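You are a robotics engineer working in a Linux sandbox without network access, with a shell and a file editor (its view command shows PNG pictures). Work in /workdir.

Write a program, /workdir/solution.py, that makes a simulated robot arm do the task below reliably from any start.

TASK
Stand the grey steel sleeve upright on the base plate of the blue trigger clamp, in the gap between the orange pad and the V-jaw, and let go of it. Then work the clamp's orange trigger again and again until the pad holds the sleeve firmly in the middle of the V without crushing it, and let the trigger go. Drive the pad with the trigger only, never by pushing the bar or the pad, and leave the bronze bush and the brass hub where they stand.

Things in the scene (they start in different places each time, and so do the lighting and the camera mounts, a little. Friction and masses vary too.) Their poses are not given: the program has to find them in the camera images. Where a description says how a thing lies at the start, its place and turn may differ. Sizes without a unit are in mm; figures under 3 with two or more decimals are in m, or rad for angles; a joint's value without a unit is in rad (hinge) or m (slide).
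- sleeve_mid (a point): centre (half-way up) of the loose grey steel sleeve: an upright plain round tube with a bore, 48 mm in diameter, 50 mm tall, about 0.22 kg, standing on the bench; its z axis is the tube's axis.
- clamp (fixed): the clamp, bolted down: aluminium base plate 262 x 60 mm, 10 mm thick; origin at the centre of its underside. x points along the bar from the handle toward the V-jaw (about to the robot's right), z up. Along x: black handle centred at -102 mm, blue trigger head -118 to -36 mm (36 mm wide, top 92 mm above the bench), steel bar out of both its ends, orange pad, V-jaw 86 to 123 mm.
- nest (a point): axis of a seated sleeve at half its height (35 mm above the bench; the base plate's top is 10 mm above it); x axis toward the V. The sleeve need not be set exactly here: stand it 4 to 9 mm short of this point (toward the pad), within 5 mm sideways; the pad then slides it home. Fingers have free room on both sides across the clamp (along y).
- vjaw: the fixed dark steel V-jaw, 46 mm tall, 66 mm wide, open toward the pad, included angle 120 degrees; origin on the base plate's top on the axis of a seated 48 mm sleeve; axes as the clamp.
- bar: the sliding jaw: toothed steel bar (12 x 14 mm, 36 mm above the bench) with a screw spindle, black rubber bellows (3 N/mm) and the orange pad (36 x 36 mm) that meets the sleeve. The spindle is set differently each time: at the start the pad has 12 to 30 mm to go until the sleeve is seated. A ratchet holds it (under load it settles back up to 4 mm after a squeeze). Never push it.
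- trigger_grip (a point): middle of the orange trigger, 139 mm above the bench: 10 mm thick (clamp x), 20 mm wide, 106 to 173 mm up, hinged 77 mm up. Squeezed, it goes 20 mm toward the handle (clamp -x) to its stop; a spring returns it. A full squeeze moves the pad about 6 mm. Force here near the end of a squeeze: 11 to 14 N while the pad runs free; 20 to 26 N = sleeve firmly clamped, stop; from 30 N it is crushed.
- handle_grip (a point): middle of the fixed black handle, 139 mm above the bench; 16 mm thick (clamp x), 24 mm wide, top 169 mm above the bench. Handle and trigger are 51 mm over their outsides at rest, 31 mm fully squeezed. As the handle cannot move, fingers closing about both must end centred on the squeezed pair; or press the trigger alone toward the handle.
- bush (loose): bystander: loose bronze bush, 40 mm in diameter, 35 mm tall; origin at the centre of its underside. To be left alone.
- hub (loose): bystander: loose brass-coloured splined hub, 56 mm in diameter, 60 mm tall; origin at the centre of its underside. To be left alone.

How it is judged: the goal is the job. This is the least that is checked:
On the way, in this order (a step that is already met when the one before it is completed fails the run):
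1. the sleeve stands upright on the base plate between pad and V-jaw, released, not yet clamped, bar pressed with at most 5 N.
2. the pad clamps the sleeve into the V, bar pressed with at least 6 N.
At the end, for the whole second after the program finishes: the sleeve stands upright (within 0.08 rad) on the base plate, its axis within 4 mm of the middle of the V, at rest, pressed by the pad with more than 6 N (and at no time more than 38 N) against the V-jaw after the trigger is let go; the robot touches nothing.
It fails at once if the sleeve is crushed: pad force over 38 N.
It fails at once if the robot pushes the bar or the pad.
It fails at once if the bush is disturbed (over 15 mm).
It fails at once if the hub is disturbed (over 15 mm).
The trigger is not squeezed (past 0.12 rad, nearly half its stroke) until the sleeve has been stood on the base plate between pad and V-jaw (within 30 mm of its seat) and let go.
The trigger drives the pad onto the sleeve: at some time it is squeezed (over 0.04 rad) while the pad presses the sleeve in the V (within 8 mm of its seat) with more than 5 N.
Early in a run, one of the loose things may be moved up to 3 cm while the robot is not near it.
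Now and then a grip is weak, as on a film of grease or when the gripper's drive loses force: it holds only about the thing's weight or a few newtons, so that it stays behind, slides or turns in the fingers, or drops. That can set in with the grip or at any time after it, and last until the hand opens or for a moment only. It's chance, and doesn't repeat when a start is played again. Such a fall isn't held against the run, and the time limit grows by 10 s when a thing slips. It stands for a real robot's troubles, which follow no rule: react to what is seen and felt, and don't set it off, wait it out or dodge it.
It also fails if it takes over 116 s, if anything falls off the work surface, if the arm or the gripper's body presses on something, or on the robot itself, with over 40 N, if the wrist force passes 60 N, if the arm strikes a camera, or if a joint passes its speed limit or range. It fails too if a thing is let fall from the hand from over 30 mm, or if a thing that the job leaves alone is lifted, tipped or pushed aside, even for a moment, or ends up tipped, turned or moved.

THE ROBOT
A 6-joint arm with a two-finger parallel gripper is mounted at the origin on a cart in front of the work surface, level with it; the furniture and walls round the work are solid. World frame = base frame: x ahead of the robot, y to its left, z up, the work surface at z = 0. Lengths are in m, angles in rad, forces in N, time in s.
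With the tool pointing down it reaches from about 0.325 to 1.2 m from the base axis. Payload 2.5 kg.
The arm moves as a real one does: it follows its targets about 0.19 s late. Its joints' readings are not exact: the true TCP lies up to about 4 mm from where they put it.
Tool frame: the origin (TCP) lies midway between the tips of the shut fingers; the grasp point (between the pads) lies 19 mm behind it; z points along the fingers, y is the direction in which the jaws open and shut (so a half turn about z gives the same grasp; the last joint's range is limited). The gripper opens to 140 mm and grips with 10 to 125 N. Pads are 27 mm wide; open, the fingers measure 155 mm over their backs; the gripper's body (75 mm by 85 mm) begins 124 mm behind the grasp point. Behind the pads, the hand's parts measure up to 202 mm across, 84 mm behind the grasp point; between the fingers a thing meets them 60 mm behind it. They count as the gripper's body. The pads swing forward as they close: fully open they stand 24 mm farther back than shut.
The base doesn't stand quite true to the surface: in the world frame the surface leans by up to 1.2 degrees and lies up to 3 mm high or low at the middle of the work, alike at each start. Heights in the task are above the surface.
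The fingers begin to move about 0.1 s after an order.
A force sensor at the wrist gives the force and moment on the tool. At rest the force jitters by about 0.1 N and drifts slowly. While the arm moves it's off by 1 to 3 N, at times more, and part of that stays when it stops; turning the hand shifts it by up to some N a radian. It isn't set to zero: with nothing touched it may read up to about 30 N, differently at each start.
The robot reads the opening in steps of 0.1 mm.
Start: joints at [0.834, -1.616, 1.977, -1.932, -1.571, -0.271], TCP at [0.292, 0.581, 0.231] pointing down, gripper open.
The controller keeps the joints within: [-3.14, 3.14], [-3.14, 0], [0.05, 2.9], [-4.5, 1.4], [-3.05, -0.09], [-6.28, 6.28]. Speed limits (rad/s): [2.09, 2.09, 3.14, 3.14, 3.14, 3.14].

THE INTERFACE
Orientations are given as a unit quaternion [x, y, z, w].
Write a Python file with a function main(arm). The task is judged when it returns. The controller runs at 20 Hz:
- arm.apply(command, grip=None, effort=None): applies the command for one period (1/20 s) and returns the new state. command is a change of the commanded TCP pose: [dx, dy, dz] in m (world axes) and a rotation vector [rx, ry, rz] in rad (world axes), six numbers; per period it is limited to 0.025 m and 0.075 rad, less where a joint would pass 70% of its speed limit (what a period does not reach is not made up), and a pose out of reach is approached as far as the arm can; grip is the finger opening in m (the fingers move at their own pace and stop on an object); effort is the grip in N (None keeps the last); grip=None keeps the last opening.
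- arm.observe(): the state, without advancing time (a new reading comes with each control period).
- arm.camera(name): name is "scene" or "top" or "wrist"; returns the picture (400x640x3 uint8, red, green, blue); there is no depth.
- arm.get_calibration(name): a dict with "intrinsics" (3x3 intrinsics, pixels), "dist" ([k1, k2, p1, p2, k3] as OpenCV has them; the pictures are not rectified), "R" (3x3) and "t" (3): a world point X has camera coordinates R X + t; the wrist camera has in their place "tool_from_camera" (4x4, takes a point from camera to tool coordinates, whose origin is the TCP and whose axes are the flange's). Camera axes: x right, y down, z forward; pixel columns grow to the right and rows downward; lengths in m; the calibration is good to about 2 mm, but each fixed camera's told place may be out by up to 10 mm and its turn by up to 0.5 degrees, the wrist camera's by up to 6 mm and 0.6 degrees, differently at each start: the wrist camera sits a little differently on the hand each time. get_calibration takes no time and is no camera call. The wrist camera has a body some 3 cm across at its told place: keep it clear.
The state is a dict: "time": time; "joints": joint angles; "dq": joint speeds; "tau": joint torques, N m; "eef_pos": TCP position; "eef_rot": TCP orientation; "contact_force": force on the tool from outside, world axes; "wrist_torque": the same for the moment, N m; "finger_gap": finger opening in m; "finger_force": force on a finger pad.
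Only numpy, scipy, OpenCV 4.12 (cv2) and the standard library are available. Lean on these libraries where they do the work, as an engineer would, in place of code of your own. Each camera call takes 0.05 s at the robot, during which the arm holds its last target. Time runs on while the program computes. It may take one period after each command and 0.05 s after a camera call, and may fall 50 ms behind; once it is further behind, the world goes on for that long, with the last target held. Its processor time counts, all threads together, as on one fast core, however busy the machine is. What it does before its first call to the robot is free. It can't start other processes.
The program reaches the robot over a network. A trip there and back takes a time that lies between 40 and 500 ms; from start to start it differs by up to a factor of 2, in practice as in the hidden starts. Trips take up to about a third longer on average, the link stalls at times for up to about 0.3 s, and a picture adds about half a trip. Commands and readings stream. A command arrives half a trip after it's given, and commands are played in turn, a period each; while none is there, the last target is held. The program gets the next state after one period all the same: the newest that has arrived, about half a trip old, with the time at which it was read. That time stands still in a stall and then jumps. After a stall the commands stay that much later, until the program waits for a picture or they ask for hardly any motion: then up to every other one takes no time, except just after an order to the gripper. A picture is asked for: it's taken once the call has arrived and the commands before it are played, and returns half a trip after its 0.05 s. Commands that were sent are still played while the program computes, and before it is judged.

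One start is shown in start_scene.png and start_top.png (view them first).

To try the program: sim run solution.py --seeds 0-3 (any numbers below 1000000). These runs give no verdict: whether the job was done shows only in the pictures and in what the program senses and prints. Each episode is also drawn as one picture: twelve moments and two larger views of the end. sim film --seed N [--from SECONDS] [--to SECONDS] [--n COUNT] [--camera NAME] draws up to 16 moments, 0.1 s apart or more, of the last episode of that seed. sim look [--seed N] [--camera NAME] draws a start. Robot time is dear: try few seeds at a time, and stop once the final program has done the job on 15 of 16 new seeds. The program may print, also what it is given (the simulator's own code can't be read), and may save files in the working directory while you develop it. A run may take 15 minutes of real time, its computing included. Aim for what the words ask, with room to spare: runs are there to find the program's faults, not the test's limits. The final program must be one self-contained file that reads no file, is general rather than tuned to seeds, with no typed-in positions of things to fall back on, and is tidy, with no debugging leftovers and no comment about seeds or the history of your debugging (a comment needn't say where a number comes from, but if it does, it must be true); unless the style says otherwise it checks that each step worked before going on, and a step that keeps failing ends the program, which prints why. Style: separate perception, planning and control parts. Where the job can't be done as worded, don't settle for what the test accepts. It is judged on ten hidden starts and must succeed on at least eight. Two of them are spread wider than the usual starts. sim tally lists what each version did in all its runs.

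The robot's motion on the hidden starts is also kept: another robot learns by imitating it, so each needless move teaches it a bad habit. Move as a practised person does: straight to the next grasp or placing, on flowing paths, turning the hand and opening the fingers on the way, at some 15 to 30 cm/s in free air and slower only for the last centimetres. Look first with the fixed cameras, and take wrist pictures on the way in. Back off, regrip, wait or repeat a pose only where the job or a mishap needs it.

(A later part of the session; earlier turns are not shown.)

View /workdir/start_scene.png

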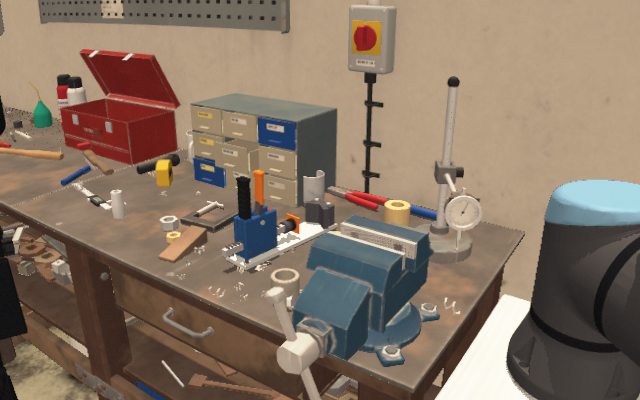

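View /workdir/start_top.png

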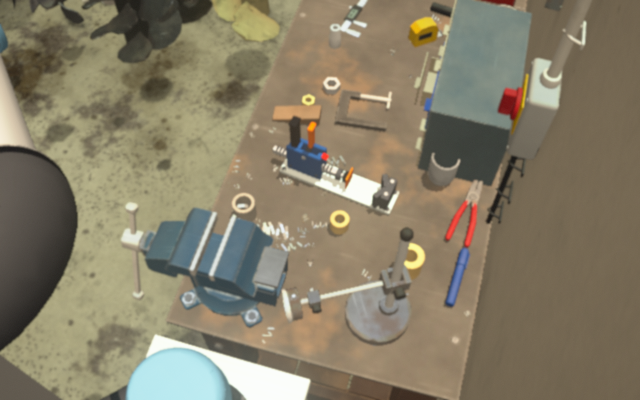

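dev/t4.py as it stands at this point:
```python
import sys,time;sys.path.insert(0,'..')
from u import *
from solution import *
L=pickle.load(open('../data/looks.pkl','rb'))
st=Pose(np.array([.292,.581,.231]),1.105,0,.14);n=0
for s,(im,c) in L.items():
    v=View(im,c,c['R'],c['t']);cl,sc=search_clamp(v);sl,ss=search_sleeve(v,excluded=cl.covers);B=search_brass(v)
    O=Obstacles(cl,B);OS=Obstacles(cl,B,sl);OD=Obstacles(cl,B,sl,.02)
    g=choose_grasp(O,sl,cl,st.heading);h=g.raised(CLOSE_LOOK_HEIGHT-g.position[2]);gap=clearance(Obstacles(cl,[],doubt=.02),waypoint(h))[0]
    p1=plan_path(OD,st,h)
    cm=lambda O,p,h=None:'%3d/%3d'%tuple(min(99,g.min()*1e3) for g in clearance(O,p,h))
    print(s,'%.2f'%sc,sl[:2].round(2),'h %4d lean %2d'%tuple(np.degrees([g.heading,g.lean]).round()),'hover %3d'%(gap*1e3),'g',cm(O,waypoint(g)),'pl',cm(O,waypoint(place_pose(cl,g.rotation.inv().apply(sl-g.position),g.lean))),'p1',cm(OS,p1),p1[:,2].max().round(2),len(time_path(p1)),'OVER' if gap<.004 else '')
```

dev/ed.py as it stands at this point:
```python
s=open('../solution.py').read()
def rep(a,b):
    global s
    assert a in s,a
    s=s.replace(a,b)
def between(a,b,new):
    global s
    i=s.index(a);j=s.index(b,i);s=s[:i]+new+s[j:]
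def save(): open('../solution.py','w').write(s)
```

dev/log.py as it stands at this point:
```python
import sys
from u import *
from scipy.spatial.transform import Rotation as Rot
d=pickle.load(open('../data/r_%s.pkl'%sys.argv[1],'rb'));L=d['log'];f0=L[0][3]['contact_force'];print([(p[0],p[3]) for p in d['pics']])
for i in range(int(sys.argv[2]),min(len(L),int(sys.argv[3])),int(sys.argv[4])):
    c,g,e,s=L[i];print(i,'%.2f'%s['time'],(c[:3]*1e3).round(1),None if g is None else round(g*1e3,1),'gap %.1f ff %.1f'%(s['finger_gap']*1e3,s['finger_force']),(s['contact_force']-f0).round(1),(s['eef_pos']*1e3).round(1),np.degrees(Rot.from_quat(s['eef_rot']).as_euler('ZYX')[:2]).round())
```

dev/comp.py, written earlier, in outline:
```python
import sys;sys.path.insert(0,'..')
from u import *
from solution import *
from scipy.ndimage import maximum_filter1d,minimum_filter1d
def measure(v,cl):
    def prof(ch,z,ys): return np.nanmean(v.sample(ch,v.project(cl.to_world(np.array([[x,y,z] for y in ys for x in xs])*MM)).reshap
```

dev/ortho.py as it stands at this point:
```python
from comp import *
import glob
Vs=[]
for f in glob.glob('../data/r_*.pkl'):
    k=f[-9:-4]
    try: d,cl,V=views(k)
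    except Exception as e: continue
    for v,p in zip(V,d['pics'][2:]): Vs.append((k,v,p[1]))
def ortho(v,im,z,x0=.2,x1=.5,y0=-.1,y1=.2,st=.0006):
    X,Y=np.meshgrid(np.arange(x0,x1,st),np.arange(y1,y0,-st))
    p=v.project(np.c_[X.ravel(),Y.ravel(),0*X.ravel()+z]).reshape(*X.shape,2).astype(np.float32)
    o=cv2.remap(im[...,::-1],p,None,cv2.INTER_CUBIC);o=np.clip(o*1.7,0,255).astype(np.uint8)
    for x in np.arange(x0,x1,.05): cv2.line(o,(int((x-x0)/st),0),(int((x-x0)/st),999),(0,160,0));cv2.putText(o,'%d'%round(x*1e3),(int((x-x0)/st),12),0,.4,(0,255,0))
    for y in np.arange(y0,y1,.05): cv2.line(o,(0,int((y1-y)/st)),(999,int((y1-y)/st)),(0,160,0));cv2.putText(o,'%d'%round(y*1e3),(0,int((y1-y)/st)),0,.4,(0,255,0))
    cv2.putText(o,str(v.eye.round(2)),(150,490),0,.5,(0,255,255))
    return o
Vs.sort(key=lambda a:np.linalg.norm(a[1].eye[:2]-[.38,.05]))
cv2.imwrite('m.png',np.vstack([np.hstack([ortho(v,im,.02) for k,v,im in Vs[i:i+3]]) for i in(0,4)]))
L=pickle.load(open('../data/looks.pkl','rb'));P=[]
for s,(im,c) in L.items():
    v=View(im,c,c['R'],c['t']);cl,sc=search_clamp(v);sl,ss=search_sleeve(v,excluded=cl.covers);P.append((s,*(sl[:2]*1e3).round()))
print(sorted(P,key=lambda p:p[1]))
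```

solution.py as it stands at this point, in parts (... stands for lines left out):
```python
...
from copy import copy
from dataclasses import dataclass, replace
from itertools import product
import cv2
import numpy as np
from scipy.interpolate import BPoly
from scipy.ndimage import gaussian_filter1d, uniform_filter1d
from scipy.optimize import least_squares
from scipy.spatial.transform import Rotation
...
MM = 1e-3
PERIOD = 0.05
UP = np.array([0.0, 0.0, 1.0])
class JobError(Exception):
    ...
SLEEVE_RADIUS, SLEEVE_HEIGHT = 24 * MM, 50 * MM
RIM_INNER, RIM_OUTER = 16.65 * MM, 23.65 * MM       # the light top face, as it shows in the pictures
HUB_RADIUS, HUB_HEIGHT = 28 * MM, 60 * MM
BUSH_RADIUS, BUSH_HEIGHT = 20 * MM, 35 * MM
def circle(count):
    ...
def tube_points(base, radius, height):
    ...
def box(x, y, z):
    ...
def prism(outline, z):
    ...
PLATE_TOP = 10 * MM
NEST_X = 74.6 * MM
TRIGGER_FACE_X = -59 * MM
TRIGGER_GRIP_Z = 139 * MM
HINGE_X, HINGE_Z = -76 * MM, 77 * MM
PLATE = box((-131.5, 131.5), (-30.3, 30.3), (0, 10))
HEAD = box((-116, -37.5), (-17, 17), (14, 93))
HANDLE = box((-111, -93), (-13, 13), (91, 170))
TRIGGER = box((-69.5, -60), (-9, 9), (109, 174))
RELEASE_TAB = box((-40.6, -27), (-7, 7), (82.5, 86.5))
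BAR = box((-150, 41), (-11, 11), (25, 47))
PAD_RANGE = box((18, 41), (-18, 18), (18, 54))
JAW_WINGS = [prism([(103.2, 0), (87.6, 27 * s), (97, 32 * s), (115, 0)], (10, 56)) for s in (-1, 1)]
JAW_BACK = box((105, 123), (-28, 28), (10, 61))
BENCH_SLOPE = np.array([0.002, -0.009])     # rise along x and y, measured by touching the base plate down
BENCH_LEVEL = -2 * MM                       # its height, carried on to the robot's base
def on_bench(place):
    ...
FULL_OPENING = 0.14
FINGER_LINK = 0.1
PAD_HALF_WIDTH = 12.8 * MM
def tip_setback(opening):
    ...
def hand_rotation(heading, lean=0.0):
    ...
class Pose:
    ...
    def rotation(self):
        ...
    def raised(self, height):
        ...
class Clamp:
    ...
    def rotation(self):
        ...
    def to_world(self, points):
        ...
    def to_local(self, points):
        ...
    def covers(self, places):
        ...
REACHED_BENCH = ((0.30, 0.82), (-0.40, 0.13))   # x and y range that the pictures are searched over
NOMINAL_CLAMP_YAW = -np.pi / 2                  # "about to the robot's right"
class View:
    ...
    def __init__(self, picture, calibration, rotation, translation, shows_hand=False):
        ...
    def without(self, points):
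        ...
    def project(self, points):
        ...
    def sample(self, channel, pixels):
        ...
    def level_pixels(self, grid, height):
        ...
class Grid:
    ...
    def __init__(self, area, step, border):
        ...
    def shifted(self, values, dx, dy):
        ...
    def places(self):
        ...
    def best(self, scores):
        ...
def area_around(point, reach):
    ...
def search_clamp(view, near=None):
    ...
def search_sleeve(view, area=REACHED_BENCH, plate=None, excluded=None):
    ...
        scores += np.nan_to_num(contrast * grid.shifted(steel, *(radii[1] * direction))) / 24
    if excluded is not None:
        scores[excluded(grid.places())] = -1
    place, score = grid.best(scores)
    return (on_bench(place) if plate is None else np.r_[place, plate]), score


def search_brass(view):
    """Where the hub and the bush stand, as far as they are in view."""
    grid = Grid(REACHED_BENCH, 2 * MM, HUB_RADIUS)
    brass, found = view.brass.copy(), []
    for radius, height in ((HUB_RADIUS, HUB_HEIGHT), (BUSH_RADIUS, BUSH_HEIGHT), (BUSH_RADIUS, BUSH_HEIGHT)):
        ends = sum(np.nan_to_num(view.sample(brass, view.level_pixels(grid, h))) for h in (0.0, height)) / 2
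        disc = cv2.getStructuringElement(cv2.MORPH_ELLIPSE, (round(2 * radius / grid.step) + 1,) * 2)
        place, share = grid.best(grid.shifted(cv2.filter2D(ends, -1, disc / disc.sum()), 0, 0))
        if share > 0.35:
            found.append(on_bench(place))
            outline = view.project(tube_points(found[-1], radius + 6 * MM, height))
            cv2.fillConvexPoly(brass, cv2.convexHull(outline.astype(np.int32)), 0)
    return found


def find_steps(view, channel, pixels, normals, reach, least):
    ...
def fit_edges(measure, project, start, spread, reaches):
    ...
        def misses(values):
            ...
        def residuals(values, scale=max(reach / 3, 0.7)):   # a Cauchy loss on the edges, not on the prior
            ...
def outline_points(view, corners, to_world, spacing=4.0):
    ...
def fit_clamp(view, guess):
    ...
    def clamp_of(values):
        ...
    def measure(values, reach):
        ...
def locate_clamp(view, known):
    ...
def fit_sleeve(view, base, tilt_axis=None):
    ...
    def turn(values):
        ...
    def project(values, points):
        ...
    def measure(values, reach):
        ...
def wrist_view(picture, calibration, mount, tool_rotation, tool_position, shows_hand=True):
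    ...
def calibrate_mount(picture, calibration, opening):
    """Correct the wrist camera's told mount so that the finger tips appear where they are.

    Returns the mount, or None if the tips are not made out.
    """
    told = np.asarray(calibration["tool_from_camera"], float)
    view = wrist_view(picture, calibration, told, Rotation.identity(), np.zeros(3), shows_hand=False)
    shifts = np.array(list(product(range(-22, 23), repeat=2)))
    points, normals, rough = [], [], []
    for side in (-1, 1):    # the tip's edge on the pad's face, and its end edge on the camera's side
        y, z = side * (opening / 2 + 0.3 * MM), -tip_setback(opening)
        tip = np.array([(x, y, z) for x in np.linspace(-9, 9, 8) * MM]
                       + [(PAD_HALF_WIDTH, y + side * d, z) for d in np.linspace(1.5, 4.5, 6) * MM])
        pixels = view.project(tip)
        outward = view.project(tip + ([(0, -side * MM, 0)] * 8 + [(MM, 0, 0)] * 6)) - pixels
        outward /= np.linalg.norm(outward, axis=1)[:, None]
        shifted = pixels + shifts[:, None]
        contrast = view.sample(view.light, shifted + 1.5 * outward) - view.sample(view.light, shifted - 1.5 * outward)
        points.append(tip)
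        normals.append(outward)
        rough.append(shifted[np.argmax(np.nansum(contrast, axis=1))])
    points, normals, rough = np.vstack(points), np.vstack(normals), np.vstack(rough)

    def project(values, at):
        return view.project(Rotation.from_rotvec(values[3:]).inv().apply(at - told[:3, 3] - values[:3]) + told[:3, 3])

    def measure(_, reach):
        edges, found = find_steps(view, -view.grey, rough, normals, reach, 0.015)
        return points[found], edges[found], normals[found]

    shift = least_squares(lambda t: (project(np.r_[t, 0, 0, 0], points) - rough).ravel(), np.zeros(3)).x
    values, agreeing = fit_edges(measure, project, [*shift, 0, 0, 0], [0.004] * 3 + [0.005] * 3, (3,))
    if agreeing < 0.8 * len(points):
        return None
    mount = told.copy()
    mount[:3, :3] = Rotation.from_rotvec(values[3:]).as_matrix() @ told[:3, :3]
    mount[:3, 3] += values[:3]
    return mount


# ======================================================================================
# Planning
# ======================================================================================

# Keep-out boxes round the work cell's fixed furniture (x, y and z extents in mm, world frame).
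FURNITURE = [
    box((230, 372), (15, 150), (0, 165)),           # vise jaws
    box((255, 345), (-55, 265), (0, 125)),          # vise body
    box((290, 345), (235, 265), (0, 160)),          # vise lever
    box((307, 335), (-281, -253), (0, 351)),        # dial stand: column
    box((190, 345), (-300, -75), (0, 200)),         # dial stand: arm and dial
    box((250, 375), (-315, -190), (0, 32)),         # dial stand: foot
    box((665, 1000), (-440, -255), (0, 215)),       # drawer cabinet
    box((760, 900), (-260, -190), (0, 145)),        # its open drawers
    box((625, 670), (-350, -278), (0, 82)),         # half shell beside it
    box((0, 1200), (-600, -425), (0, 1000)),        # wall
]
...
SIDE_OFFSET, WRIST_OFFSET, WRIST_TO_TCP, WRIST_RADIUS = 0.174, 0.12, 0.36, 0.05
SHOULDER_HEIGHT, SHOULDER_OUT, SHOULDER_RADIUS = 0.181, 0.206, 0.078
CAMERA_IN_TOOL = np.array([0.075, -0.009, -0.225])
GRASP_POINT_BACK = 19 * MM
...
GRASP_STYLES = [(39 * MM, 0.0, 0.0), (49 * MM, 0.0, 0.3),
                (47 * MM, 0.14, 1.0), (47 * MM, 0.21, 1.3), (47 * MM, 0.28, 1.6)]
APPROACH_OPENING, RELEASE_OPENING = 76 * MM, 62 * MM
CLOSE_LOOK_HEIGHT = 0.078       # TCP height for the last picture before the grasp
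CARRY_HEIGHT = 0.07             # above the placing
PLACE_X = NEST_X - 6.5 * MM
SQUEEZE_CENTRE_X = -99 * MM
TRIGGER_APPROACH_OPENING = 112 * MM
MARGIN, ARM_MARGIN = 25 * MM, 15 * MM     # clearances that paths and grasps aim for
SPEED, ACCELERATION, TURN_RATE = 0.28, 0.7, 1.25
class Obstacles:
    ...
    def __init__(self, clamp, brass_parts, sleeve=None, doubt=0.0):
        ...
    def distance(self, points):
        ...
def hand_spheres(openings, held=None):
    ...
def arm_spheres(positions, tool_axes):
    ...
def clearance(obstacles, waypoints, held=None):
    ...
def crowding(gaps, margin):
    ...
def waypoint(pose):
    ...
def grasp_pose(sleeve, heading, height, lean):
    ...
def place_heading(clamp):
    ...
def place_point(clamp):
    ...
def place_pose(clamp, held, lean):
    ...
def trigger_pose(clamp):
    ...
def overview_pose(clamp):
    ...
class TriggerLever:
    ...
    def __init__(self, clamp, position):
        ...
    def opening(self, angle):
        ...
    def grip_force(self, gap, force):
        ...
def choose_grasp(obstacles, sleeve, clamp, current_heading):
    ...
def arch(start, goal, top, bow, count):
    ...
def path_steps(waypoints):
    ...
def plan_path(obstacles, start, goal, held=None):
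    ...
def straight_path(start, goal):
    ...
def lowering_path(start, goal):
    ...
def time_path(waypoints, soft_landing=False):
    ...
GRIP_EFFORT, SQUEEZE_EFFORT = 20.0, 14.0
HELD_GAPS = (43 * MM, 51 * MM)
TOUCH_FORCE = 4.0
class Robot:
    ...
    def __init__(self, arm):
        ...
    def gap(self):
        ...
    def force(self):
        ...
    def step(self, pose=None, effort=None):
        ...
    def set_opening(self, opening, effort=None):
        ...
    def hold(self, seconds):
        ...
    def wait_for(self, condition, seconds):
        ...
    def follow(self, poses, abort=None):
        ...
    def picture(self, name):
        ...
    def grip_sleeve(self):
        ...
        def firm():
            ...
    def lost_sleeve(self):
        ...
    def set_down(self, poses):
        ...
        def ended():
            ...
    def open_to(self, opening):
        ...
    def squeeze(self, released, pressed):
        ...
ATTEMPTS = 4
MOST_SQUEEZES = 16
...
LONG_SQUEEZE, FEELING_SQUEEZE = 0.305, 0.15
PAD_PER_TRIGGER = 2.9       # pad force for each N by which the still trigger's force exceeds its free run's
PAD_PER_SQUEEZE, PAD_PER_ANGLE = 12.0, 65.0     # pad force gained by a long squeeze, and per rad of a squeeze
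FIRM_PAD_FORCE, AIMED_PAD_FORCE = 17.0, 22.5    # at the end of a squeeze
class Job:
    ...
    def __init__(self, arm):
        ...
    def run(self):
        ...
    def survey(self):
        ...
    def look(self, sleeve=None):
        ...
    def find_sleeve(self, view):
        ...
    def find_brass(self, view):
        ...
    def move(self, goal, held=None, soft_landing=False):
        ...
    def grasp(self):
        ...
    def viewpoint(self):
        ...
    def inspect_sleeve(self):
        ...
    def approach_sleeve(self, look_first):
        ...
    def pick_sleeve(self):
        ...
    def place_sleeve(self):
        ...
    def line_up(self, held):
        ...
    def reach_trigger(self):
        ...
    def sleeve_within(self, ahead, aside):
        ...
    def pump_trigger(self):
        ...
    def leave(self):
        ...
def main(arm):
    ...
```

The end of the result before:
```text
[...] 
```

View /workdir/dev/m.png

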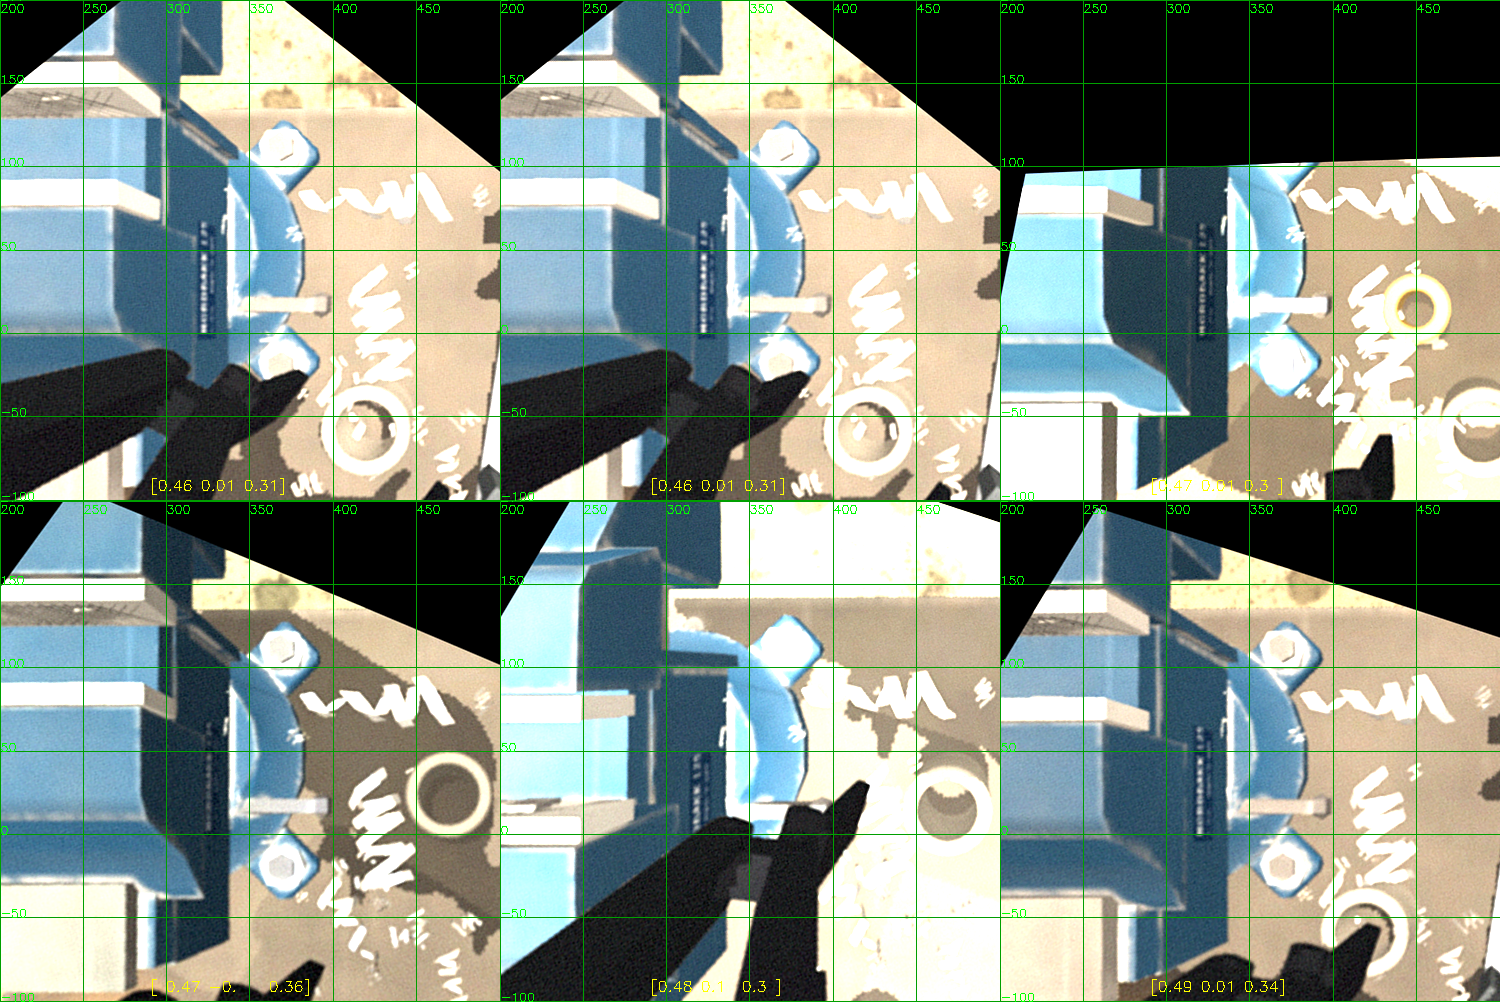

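```bash
cd /workdir/dev; python3 t4.py > t4_old.txt; python3 - <<'E'
from ed import *
rep("    box((255, 345), (-55, 265), (0, 125)),          # vise body\n","    box((255, 345), (-75, 265), (0, 125)),          # vise body\n    box((220, 402), (-42, 130), (0, 42)),           # vise foot\n")
save()
E
python3 t4.py > t4_new.txt; diff t4_old.txt t4_new.txt; for c in "0:'pic',2,6,0.053:103" ; do IFS=: read i case seed <<<"$c"; (cat ../solution.py rec.py slip.py; echo "CASE=($case)") > run.py; (cd ..; sim run dev/run.py --seeds $seed); done
```

```text
8c8
< 7 0.82 [0.45 0.02] h   42 lean  0 hover  22 g  21/ 85 pl   4/ 16 p1  22/ 85 0.24 58 
---
> 7 0.82 [0.45 0.02] h   19 lean  0 hover  39 g  14/ 85 pl   4/ 16 p1  27/ 85 0.23 58 
14,15c14,15
< 13 0.71 [0.46 0.09] h   66 lean 12 hover  24 g  24/ 99 pl   2/ 21 p1  19/ 99 0.23 52 
< 14 0.84 [ 0.44 -0.07] h   93 lean  0 hover  25 g  23/ 45 pl   4/ 54 p1  22/ 45 0.24 64 
---
> 13 0.71 [0.46 0.09] h   21 lean 12 hover  24 g  24/ 99 pl   2/ 21 p1  37/ 99 0.23 54 
> 14 0.84 [ 0.44 -0.07] h  101 lean  0 hover  25 g  22/ 45 pl   4/ 54 p1  24/ 45 0.24 65 
19c19
< 18 0.78 [ 0.43 -0.1 ] h   49 lean  0 hover  24 g  24/ 31 pl   4/ 52 p1  24/ 31 0.24 66 
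---
> 18 0.78 [ 0.43 -0.1 ] h   57 lean  0 hover  20 g  20/ 31 pl   4/ 52 p1  20/ 31 0.23 65 
21,22c21,22
< 20 0.83 [ 0.44 -0.04] h   61 lean  0 hover   7 g  20/ 59 pl   4/ 21 p1  20/ 59 0.26 63 
< 21 0.70 [0.51 0.05] h   57 lean  8 hover  72 g  77/ 99 pl   3/ 26 p1  37/ 99 0.23 56 
---
> 20 0.83 [ 0.44 -0.04] h  144 lean  0 hover   0 g  21/ 59 pl   4/ 27 p1  23/ 57 0.24 68 OVER
> 21 0.70 [0.51 0.05] h   57 lean  8 hover  72 g  57/ 99 pl   3/ 26 p1  37/ 99 0.23 56 
29c29
< 28 0.84 [ 0.47 -0.07] h   70 lean  0 hover  59 g  28/ 54 pl   4/ 53 p1  28/ 54 0.23 62 
---
> 28 0.84 [ 0.47 -0.07] h   70 lean  0 hover  51 g  25/ 54 pl   4/ 53 p1  28/ 54 0.23 62 
39c39
< 38 0.70 [0.45 0.06] h   49 lean  0 hover  12 g  23/ 99 pl   4/ 35 p1  20/ 99 0.23 54 
---
> 38 0.70 [0.45 0.06] h   19 lean  0 hover  33 g  23/ 99 pl   4/ 35 p1  33/ 99 0.23 55 
41c41
< 40 0.75 [ 0.46 -0.01] h   57 lean  0 hover  22 g  22/ 74 pl   4/ 16 p1  20/ 74 0.23 58 
---
> 40 0.75 [ 0.46 -0.01] h   27 lean  0 hover  42 g  21/ 74 pl   4/ 16 p1  30/ 74 0.23 59 
43c43
< 42 0.68 [0.54 0.1 ] h   69 lean  0 hover 100 g  99/ 99 pl   0/ 20 p1  39/ 99 0.23 53 
---
> 42 0.68 [0.54 0.1 ] h   69 lean  0 hover  99 g  85/ 99 pl   0/ 20 p1  39/ 99 0.23 53 
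45c45
< 44 0.87 [ 0.47 -0.05] h   66 lean  0 hover  51 g  38/ 60 pl   4/ 63 p1  28/ 60 0.23 61 
---
> 44 0.87 [ 0.47 -0.05] h   81 lean  0 hover  45 g  22/ 60 pl   4/ 63 p1  27/ 60 0.23 61 
54c54
< 53 0.83 [0.44 0.06] h   28 lean  0 hover  27 g  26/ 99 pl   4/ 25 p1  20/ 99 0.23 55 
---
> 53 0.83 [0.44 0.06] h    6 lean  0 hover  46 g  22/ 99 pl   4/ 25 p1  34/ 99 0.23 56 
57c57
< 56 0.87 [ 0.48 -0.08] h   64 lean  0 hover  68 g  56/ 52 pl   4/ 52 p1  31/ 52 0.23 63 
---
> 56 0.87 [ 0.48 -0.08] h   64 lean  0 hover  55 g  32/ 52 pl   4/ 52 p1  31/ 52 0.23 63 
59c59
< 58 0.76 [ 0.44 -0.1 ] h   60 lean 12 hover  42 g  40/ 68 pl   2/ 24 p1  25/ 68 0.24 66 
---
> 58 0.76 [ 0.44 -0.1 ] h   68 lean 12 hover  36 g  25/ 68 pl   2/ 24 p1  25/ 68 0.24 66 
61c61
< 60 0.71 [ 0.47 -0.1 ] h   66 lean  0 hover  37 g  43/ 43 pl   4/ 64 p1  28/ 43 0.23 64 
---
> 60 0.71 [ 0.47 -0.1 ] h   66 lean  0 hover  37 g  38/ 43 pl   4/ 64 p1  28/ 43 0.23 64 
63c63
< 62 0.84 [ 0.49 -0.01] h   66 lean  0 hover  47 g  47/ 81 pl   4/ 75 p1  36/ 81 0.23 58 
---
> 62 0.84 [ 0.49 -0.01] h   66 lean  0 hover  47 g  34/ 81 pl   4/ 75 p1  36/ 81 0.23 58 
66,67c66,67
< 65 0.81 [ 0.45 -0.01] h   56 lean  0 hover  17 g  16/ 75 pl   4/ 38 p1  18/ 75 0.24 60 
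< 66 0.76 [ 0.48 -0.07] h   64 lean  0 hover  67 g  45/ 57 pl   4/ 84 p1  34/ 57 0.23 62 
---
> 65 0.81 [ 0.45 -0.01] h   18 lean  0 hover  31 g  22/ 75 pl   4/ 38 p1  30/ 75 0.23 60 
> 66 0.76 [ 0.48 -0.07] h   64 lean  0 hover  55 g  33/ 57 pl   4/ 84 p1  34/ 57 0.23 62 
70c70
< 69 0.72 [ 0.45 -0.02] h   96 lean  0 hover  30 g  29/ 67 pl   4/ 59 p1  30/ 67 0.23 60 
---
> 69 0.72 [ 0.45 -0.02] h  164 lean  0 hover  51 g  26/ 67 pl   4/ 59 p1  25/ 67 0.23 66 
78c78
< 77 0.83 [ 0.43 -0.09] h   62 lean  0 hover   3 g  22/ 36 pl   4/  0 p1  18/ 35 0.24 65 OVER
---
> 77 0.83 [ 0.43 -0.09] h   69 lean  0 hover   0 g  19/ 36 pl   4/  0 p1  14/ 35 0.24 65 OVER
seed 103: ran (16.51 s, 0.87 s of it while the program computed)
  peaks (forces smoothed over 0.04 s; joint_speed as a share of its limit): {'wrist_N': 5.99, 'joint_speed': 0.34}
  printed:
    DBG look [ 0.5714 -0.2061  0.0096]
    DBG find [ 0.4377 -0.15    0.0003] 1.0 1.0
    DBG sleeve [   2.9552 -126.0988    1.6427]
    DBG look [ 0.5722 -0.2056  0.0108]
    DBG held [-0.6985 -0.1254  0.7336] 0.92 0.0
    loosen 8.2917 [ 0.5704 -0.1995  0.1093]
    The sleeve slipped from the fingers.
    DBG look [ 0.571  -0.206   0.0109]
    DBG find [ 0.5576 -0.2263  0.0108] 0.57 0.27
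    DBG look [ 0.571  -0.2069  0.0119]
    DBG look [ 0.5714 -0.2068  0.0118]
    DBG look [ 0.5714 -0.2068  0.0118]
    DBG look [ 0.5714 -0.2069  0.0118]
    Stopped: no upright sleeve is to be seen
    rec 95294
seed 103 drawn, picture: /workdir/pics/film_22_103.png
1 run
```

View /workdir/pics/film_22_103.png

```bash
cd /workdir/dev; python3 log.py 95294 132 175 1; cd ..; sim film --seed 103 --from 8.3 --to 9.8 --n 12 --camera wrist
```

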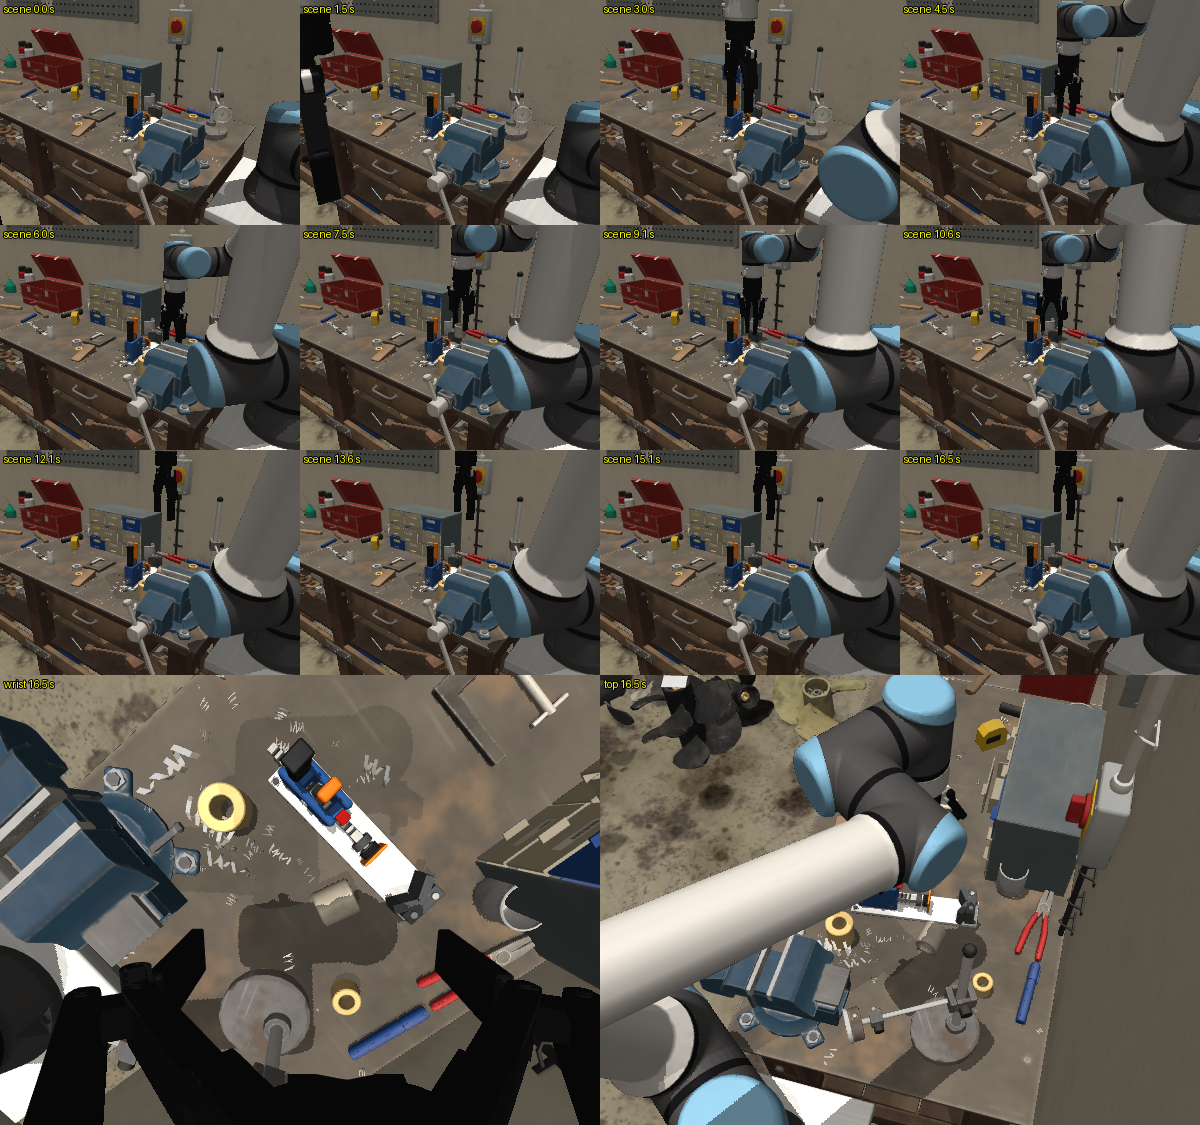

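```text
[('top', 0), ('wrist', 0), ('wrist', 71), ('wrist', 134), ('wrist', 163), ('wrist', 202), ('wrist', 213), ('wrist', 223), ('wrist', 232)]
132 7.83 [0. 0. 0.] None gap 46.5 ff 21.5 [ 0.5 -0.1 -1.6] [ 559.9 -195.7  108.8] [94. -0.]
133 7.88 [0. 0. 0.] None gap 46.5 ff 21.5 [ 0.8  0.1 -1.4] [ 563.5 -197.1  109. ] [95. -0.]
134 8.29 [ 0.   0.  -0.4] None gap 46.5 ff 21.5 [ 0.1  0.2 -2.5] [ 570.4 -199.5  109.3] [97. -0.]
135 8.34 [ 0.   0.  -1.4] 53.0 gap 46.5 ff 21.5 [-0.1  0.3 -2.6] [ 570.4 -199.5  109.3] [97. -0.]
136 8.39 [ 0.2  0.1 -2.9] None gap 46.5 ff 21.5 [-0.1  0.2 -2.5] [ 570.4 -199.5  109.3] [97. -0.]
137 8.42 [ 0.3  0.2 -4.6] None gap 46.5 ff 21.5 [ 0.   0.1 -2.6] [ 570.4 -199.5  109.3] [97. -0.]
138 8.49 [ 0.2  0.1 -6.3] None gap 46.5 ff 21.5 [ 0.1  0.3 -2.5] [ 570.5 -199.5  109.2] [97. -0.]
139 8.52 [ 0.   0.  -7.3] None gap 46.5 ff 21.5 [ 0.   0.3 -2.2] [ 570.5 -199.5  109.2] [97. -0.]
140 8.59 [ 0.   0.  -7.3] None gap 52.6 ff 0.0 [-0.   0.2  0.6] [ 570.6 -199.6  108.5] [97. -0.]
141 8.64 [ 0.   0.  -6.5] 30.0 gap 53.0 ff 0.0 [0.2 0.1 0.3] [ 570.9 -199.6  107.1] [97.  0.]
142 8.69 [ 0.   0.  -5.6] None gap 53.0 ff 0.0 [0.1 0.2 0.6] [ 571.1 -199.6  104.5] [97.  0.]
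143 8.73 [ 0.   0.  -4.8] None gap 53.0 ff 0.0 [0.  0.4 0.9] [ 571.3 -199.5  101.4] [97.  0.]
144 8.79 [ 0.   0.  -4.1] None gap 53.0 ff 0.0 [0.1 1.1 0.2] [ 571.4 -199.5   95.5] [97.  0.]
145 8.84 [ 0.   0.  -3.6] None gap 53.0 ff 0.0 [-0.2  0.3  0. ] [ 571.5 -199.4   89.6] [97.  0.]
146 8.89 [ 0.   0.  -3.1] None gap 43.1 ff 0.0 [0.1 0.7 0.1] [ 571.5 -199.3   83.5] [97.  0.]
147 8.93 [ 0.   0.  -2.6] None gap 32.8 ff 0.0 [-0.2  0.4 -0.6] [ 571.5 -199.3   78.4] [97.  0.]
148 8.99 [0. 0. 0.] 76.0 gap 30.1 ff 0.0 [-0.1  0.7  0.5] [ 571.4 -199.2   71.8] [97. -0.]
149 9.01 [0. 0. 0.] None gap 30.1 ff 0.0 [0.3 0.3 0.3] [ 571.4 -199.2   70.1] [97. -0.]
150 9.07 [0. 0. 0.] None gap 30.1 ff 0.0 [ 0.6  0.6 -0. ] [ 571.4 -199.2   63.7] [97. -0.]
151 9.14 [0. 0. 0.] None gap 30.1 ff 0.0 [-0.1  0.8 -1. ] [ 571.3 -199.2   58.3] [97. -0.]
152 9.19 [0. 0. 0.] None gap 30.1 ff 0.0 [ 0.1  0.6 -1.1] [ 571.3 -199.1   54.9] [97. -0.]
153 9.24 [0. 0. 0.] None gap 40.0 ff 0.0 [ 0.3  0.4 -0.7] [ 571.2 -199.1   52.6] [97. -0.]
154 9.26 [0. 0. 0.] None gap 44.1 ff 0.0 [ 0.4  0.6 -0.4] [ 571.2 -199.1   52. ] [97. -0.]
155 9.33 [0. 0. 0.] None gap 62.8 ff 0.0 [ 0.1  0.4 -0.1] [ 571.2 -199.1   50.3] [97. -0.]
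156 9.38 [0. 0. 0.] None gap 74.4 ff 0.0 [-0.1  0.3 -0.2] [ 571.3 -199.1   49.8] [97. -0.]
157 9.44 [0. 0. 0.] None gap 76.0 ff 0.0 [ 0.   0.4 -0.3] [ 571.3 -199.1   49.4] [97. -0.]
158 9.49 [0. 0. 0.] None gap 76.0 ff 0.0 [ 0.   0.3 -0.2] [ 571.3 -199.1   49.2] [97. -0.]
159 9.53 [0. 0. 0.] None gap 76.0 ff 0.0 [ 0.1  0.3 -0.5] [ 571.3 -199.1   49.1] [97. -0.]
160 9.59 [0. 0. 0.] None gap 76.0 ff 0.0 [-0.   0.4 -0.2] [ 571.3 -199.1   49. ] [97. -0.]
161 9.64 [0. 0. 0.] None gap 76.0 ff 0.0 [-0.1  0.6 -0.2] [ 571.3 -199.1   49. ] [97. -0.]
162 9.68 [0. 0. 0.] None gap 76.0 ff 0.0 [ 0.   0.4 -0.1] [ 571.3 -199.1   49. ] [97. -0.]
163 10.12 [-0.   0.   0.5] None gap 76.0 ff 0.0 [ 0.   0.6 -0.1] [ 571.4 -199.1   49. ] [97.  0.]
164 10.18 [-0.   0.   1.6] None gap 76.0 ff 0.0 [-0.1  0.6 -0.2] [ 571.3 -199.1   49. ] [97.  0.]
165 10.24 [-0.   0.   3.3] 76.0 gap 76.0 ff 0.0 [ 0.1  0.2 -0.1] [ 571.4 -199.1   49. ] [97. -0.]
166 10.28 [-0.  0.  5.] 76.0 gap 76.0 ff 0.0 [ 0.   0.3 -0.1] [ 571.3 -199.1   49. ] [97.  0.]
167 10.33 [-0.   0.   6.7] 76.0 gap 76.0 ff 0.0 [-0.1  0.4 -0.2] [ 571.3 -199.1   49. ] [97. -0.]
168 10.38 [-0.1  0.1  8.5] 76.1 gap 76.0 ff 0.0 [ 0.   0.9 -0.3] [ 571.3 -199.1   49.2] [97. -0.]
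169 10.44 [-0.2  0.1 10.2] 76.2 gap 76.0 ff 0.0 [-0.3  0.2 -0.7] [ 571.3 -199.1   50. ] [97. -0.]
170 10.49 [-0.4  0.3 11.9] 76.5 gap 76.0 ff 0.0 [ 0.5  0.3 -1.1] [ 571.2 -199.1   51.5] [97. -0.]
171 10.54 [-0.7  0.5 13.1] 77.0 gap 76.0 ff 0.0 [ 0.1  0.7 -1.4] [ 571.2 -199.    54.1] [97. -0.]
172 10.57 [-1.2  0.8 13.6] 77.9 gap 76.0 ff 0.0 [ 0.3  0.7 -1.3] [ 571.1 -199.    56.5] [97. -0.]
173 10.64 [-1.7  1.1 13.5] 79.0 gap 76.0 ff 0.0 [ 0.2  0.4 -1.1] [ 571.1 -199.    63.5] [97. -0.]
174 10.68 [-2.2  1.5 13. ] 80.6 gap 76.2 ff 0.0 [-0.3  0.2 -1.2] [ 571.1 -199.    68.1] [97. -0.]
picture: /workdir/pics/part_6_103.png
```

View /workdir/pics/part_6_103.png

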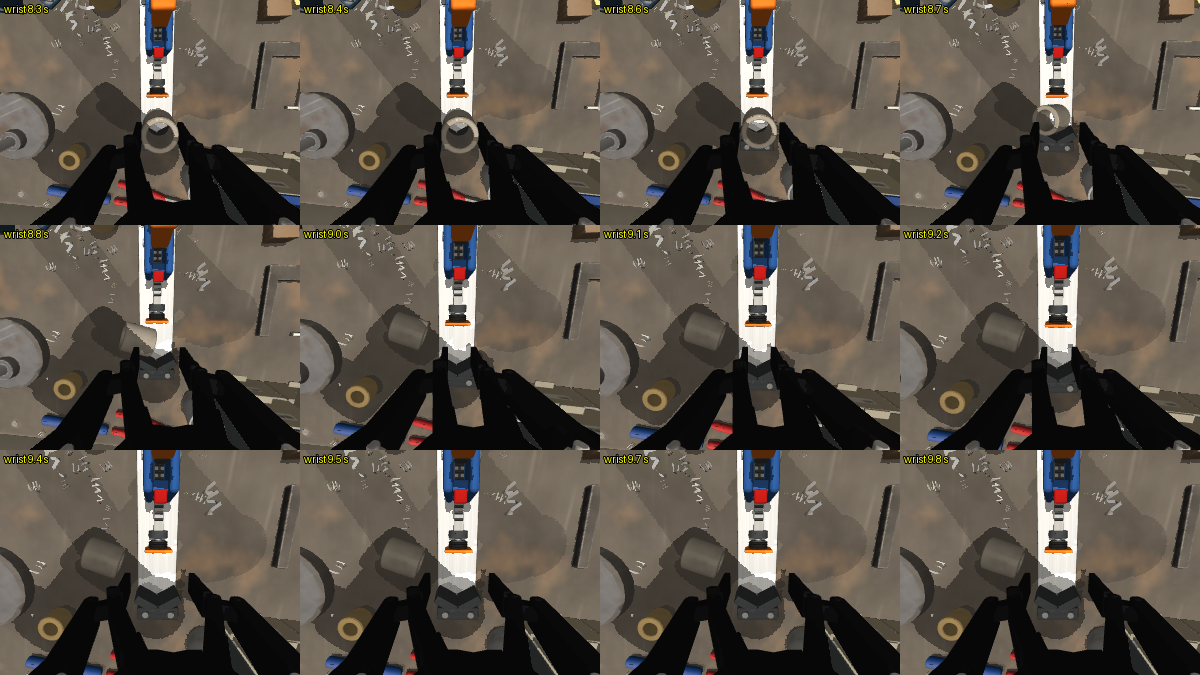

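```bash
cd /workdir/dev; python3 - <<'E'
from comp import *
d,cl,V=views('95294')
P=d['pics']
a=P[4][1][...,::-1];b=P[5][1][...,::-1]
print(d['cal']['wrist']['intrinsics'])
cv2.imwrite('m.png',np.vstack([np.hstack([a,b]),np.hstack([cv2.resize(a[130:330,90:410],None,fx=2,fy=2),cv2.resize(b[150:250,260:420],None,fx=4,fy=4)])]))
E
```

View /workdir/dev/m.png

```text
[[323.6736   0.     320.3814]
 [  0.     323.6736 192.1082]
 [  0.       0.       1.    ]]
```

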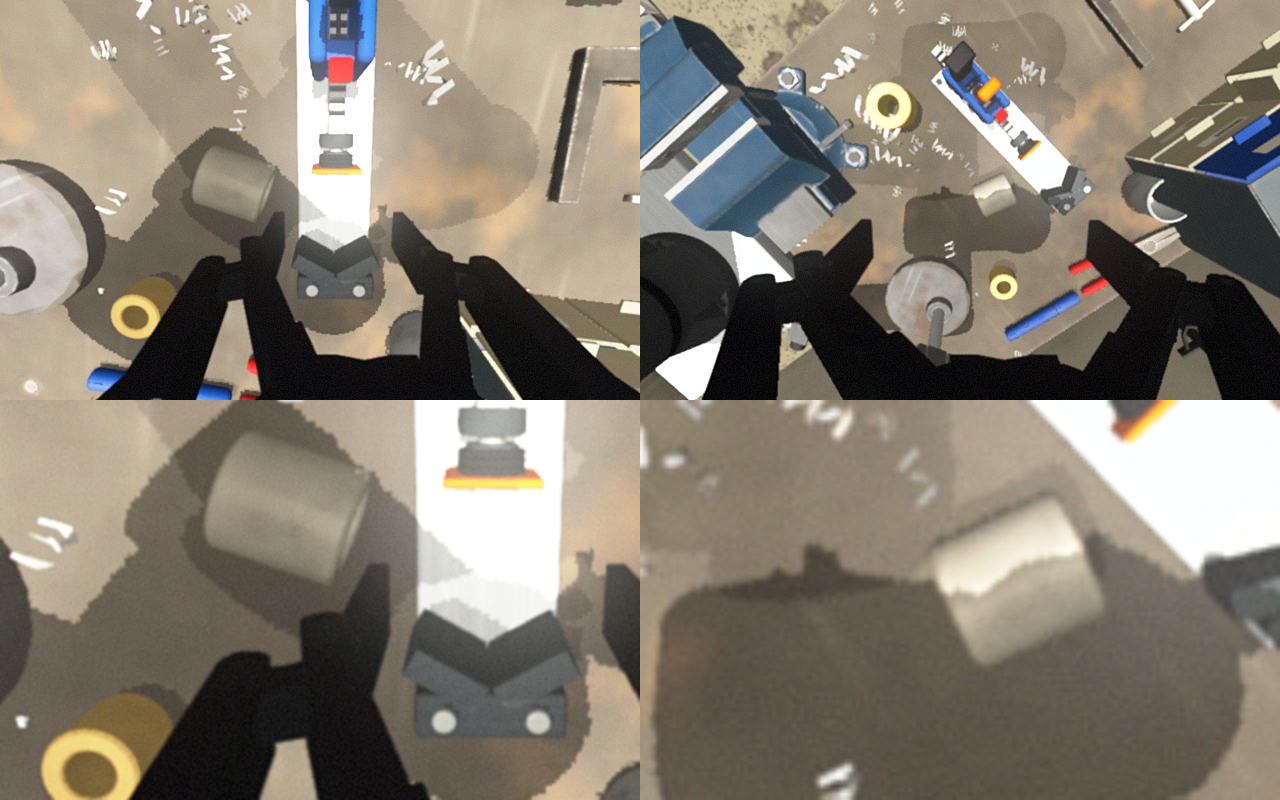

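```bash
cd /workdir/dev; python3 - <<'E'
from ed import *
rep('''def search_brass(view):''','''def search_fallen_sleeve(view, excluded):
    """Match the light back of a sleeve that lies on the bench.

    Returns the place below its middle, the heading of its axis and a score up to 1.
    """
    grid, end = Grid(REACHED_BENCH, 2 * MM, 0.045), SLEEVE_HEIGHT / 2
    coloured = np.maximum(view.brass, np.maximum(view.blue, view.orange - 0.15) > 0.05)
    steel = np.where(coloured > 0.5, np.nan, view.light)
    ground = view.sample(view.light, view.level_pixels(grid, SLEEVE_RADIUS))
    lines = []      # along the back: sideways offset, lightness, and the same on steel only
    for angle in np.radians([-50, -25, 0, 25, 50]):
        pixels = view.level_pixels(grid, SLEEVE_RADIUS * (1 + np.cos(angle)))
        lines.append((SLEEVE_RADIUS * np.sin(angle), view.sample(view.light, pixels), view.sample(steel, pixels)))
    barred, best = excluded(grid.places()), (None, 0.0, -np.inf)
    for heading in np.radians(np.arange(0, 180, 7.5)):
        def at(values, along, aside):
            return grid.shifted(values, *Rotation.from_euler("z", heading).apply([along, aside, 0])[:2])

        def lighter(inside, outside):
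            return np.nan_to_num(np.clip((inside - outside) / 0.25, -0.3, 1))

        ends = [np.mean([lighter(at(back, s * (end - 3 * MM), aside), at(light, s * (end + 3 * MM), aside))
                         for aside, light, back in lines], axis=0) for s in (-1, 1)]
        flanks = [lighter(at(back, along, aside), at(ground, along, np.sign(aside) * (SLEEVE_RADIUS + 5 * MM)))
                  for aside, _, back in (lines[0], lines[-1]) for along in (-18 * MM, 0.0, 18 * MM)]
        uneven = [np.abs(lighter(at(back, along, aside), at(back, 0.0, aside)))
                  for aside, _, back in lines for along in (-18 * MM, -9 * MM, 9 * MM, 18 * MM)]
        scores = 0.7 * np.minimum(*ends) + 0.3 * np.mean(flanks, axis=0) - 0.7 * np.mean(uneven, axis=0)
        place, score = grid.best(np.where(barred, -1, scores))
        if score > best[2]:
            best = (on_bench(place), heading, score)
    return best


def search_brass(view):''')
save()
E
cat > t9.py <<'E'
from comp import *
import glob,time
for f in sys.argv[1:] or sorted(glob.glob('../data/r_*.pkl')):
    k=f[-9:-4] if len(f)>5 else f
    try: d,cl,V=views(k)
    except Exception as e: continue
    for v in V: cl=locate_clamp(v,cl) or cl
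    o=[]
    for v in V[:8]:
        t=time.time();p,h,s=search_fallen_sleeve(v,cl.covers);t=time.time()-t
        o.append('%.2f(%d,%d,%d)'%(s,*(p[:2]*1e3),np.degrees(h)))
    print(k,'%.2fs'%t,*o)
E
python3 t9.py
```

```text
19611 0.29s 0.49(368,86,7) 0.66(304,114,45) 0.64(502,-332,67) 0.52(420,-6,112) 0.47(372,-4,172)
42800 0.29s 0.60(528,14,142) 0.51(378,-10,82) 0.60(438,26,7) 0.56(438,6,127)
46667 0.24s 0.47(408,-324,45) 0.54(764,-80,0) 0.52(448,4,59) 0.76(374,-2,90)
56708 0.21s 0.53(432,14,119) 0.66(326,-194,119) 0.51(762,-84,0) 0.48(384,86,127) 0.46(424,-39,172) 0.52(382,86,127) 0.50(760,-86,172) 0.46(432,70,14)
65527 0.21s 0.56(332,118,97) 0.55(472,-236,135) 0.44(788,-26,90) 0.49(448,-45,142)
68456 0.21s 0.55(338,118,90) 0.52(362,-238,52) 0.44(516,-330,90) 0.49(372,-4,172)
73023 0.28s 0.54(392,-4,67) 0.60(374,-161,59) 0.54(468,-286,165) 0.42(632,-356,0)
74451 0.27s 0.60(374,70,45) 0.42(510,-45,14) 0.57(588,-105,0) 0.48(770,-74,7) 0.48(770,-74,7) 0.49(772,-78,0) 0.50(772,-74,0) 0.49(770,-74,7)
81302 0.24s 0.54(766,-84,0) 0.57(774,-90,0) 0.49(578,-218,37) 0.45(582,-214,29) 0.48(582,-214,29) 0.46(582,-214,29) 0.46(582,-214,29) 0.46(582,-214,29)
82839 0.25s 0.57(450,12,75) 0.52(762,-88,0) 0.53(442,60,105) 0.54(438,57,14) 0.52(438,57,14) 0.53(438,57,14) 0.53(438,57,14) 0.54(438,57,14)
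84824 0.24s 0.58(376,-66,127) 0.54(392,-4,67) 0.50(436,14,127) 0.47(434,14,127)
86599 0.28s 0.54(458,-186,7) 0.50(656,-310,37) 0.44(534,66,59) 0.48(414,-6,90)
87032 0.28s 0.54(336,120,90) 0.51(362,-4,82) 0.47(336,120,90) 0.57(608,-242,75) 0.51(598,-244,105) 0.49(600,-244,29)
91570 0.27s 0.49(394,-8,157) 0.58(762,-92,0) 0.47(452,12,112) 0.47(458,0,135) 0.48(458,0,135) 0.48(458,0,135) 0.48(458,0,135) 0.47(458,0,135)
95294 0.26s 0.49(440,-84,52) 0.53(764,-97,0) 0.79(490,-180,165) 0.92(490,-182,165) 0.91(490,-182,165) 0.91(490,-182,165) 0.91(492,-182,165)
```

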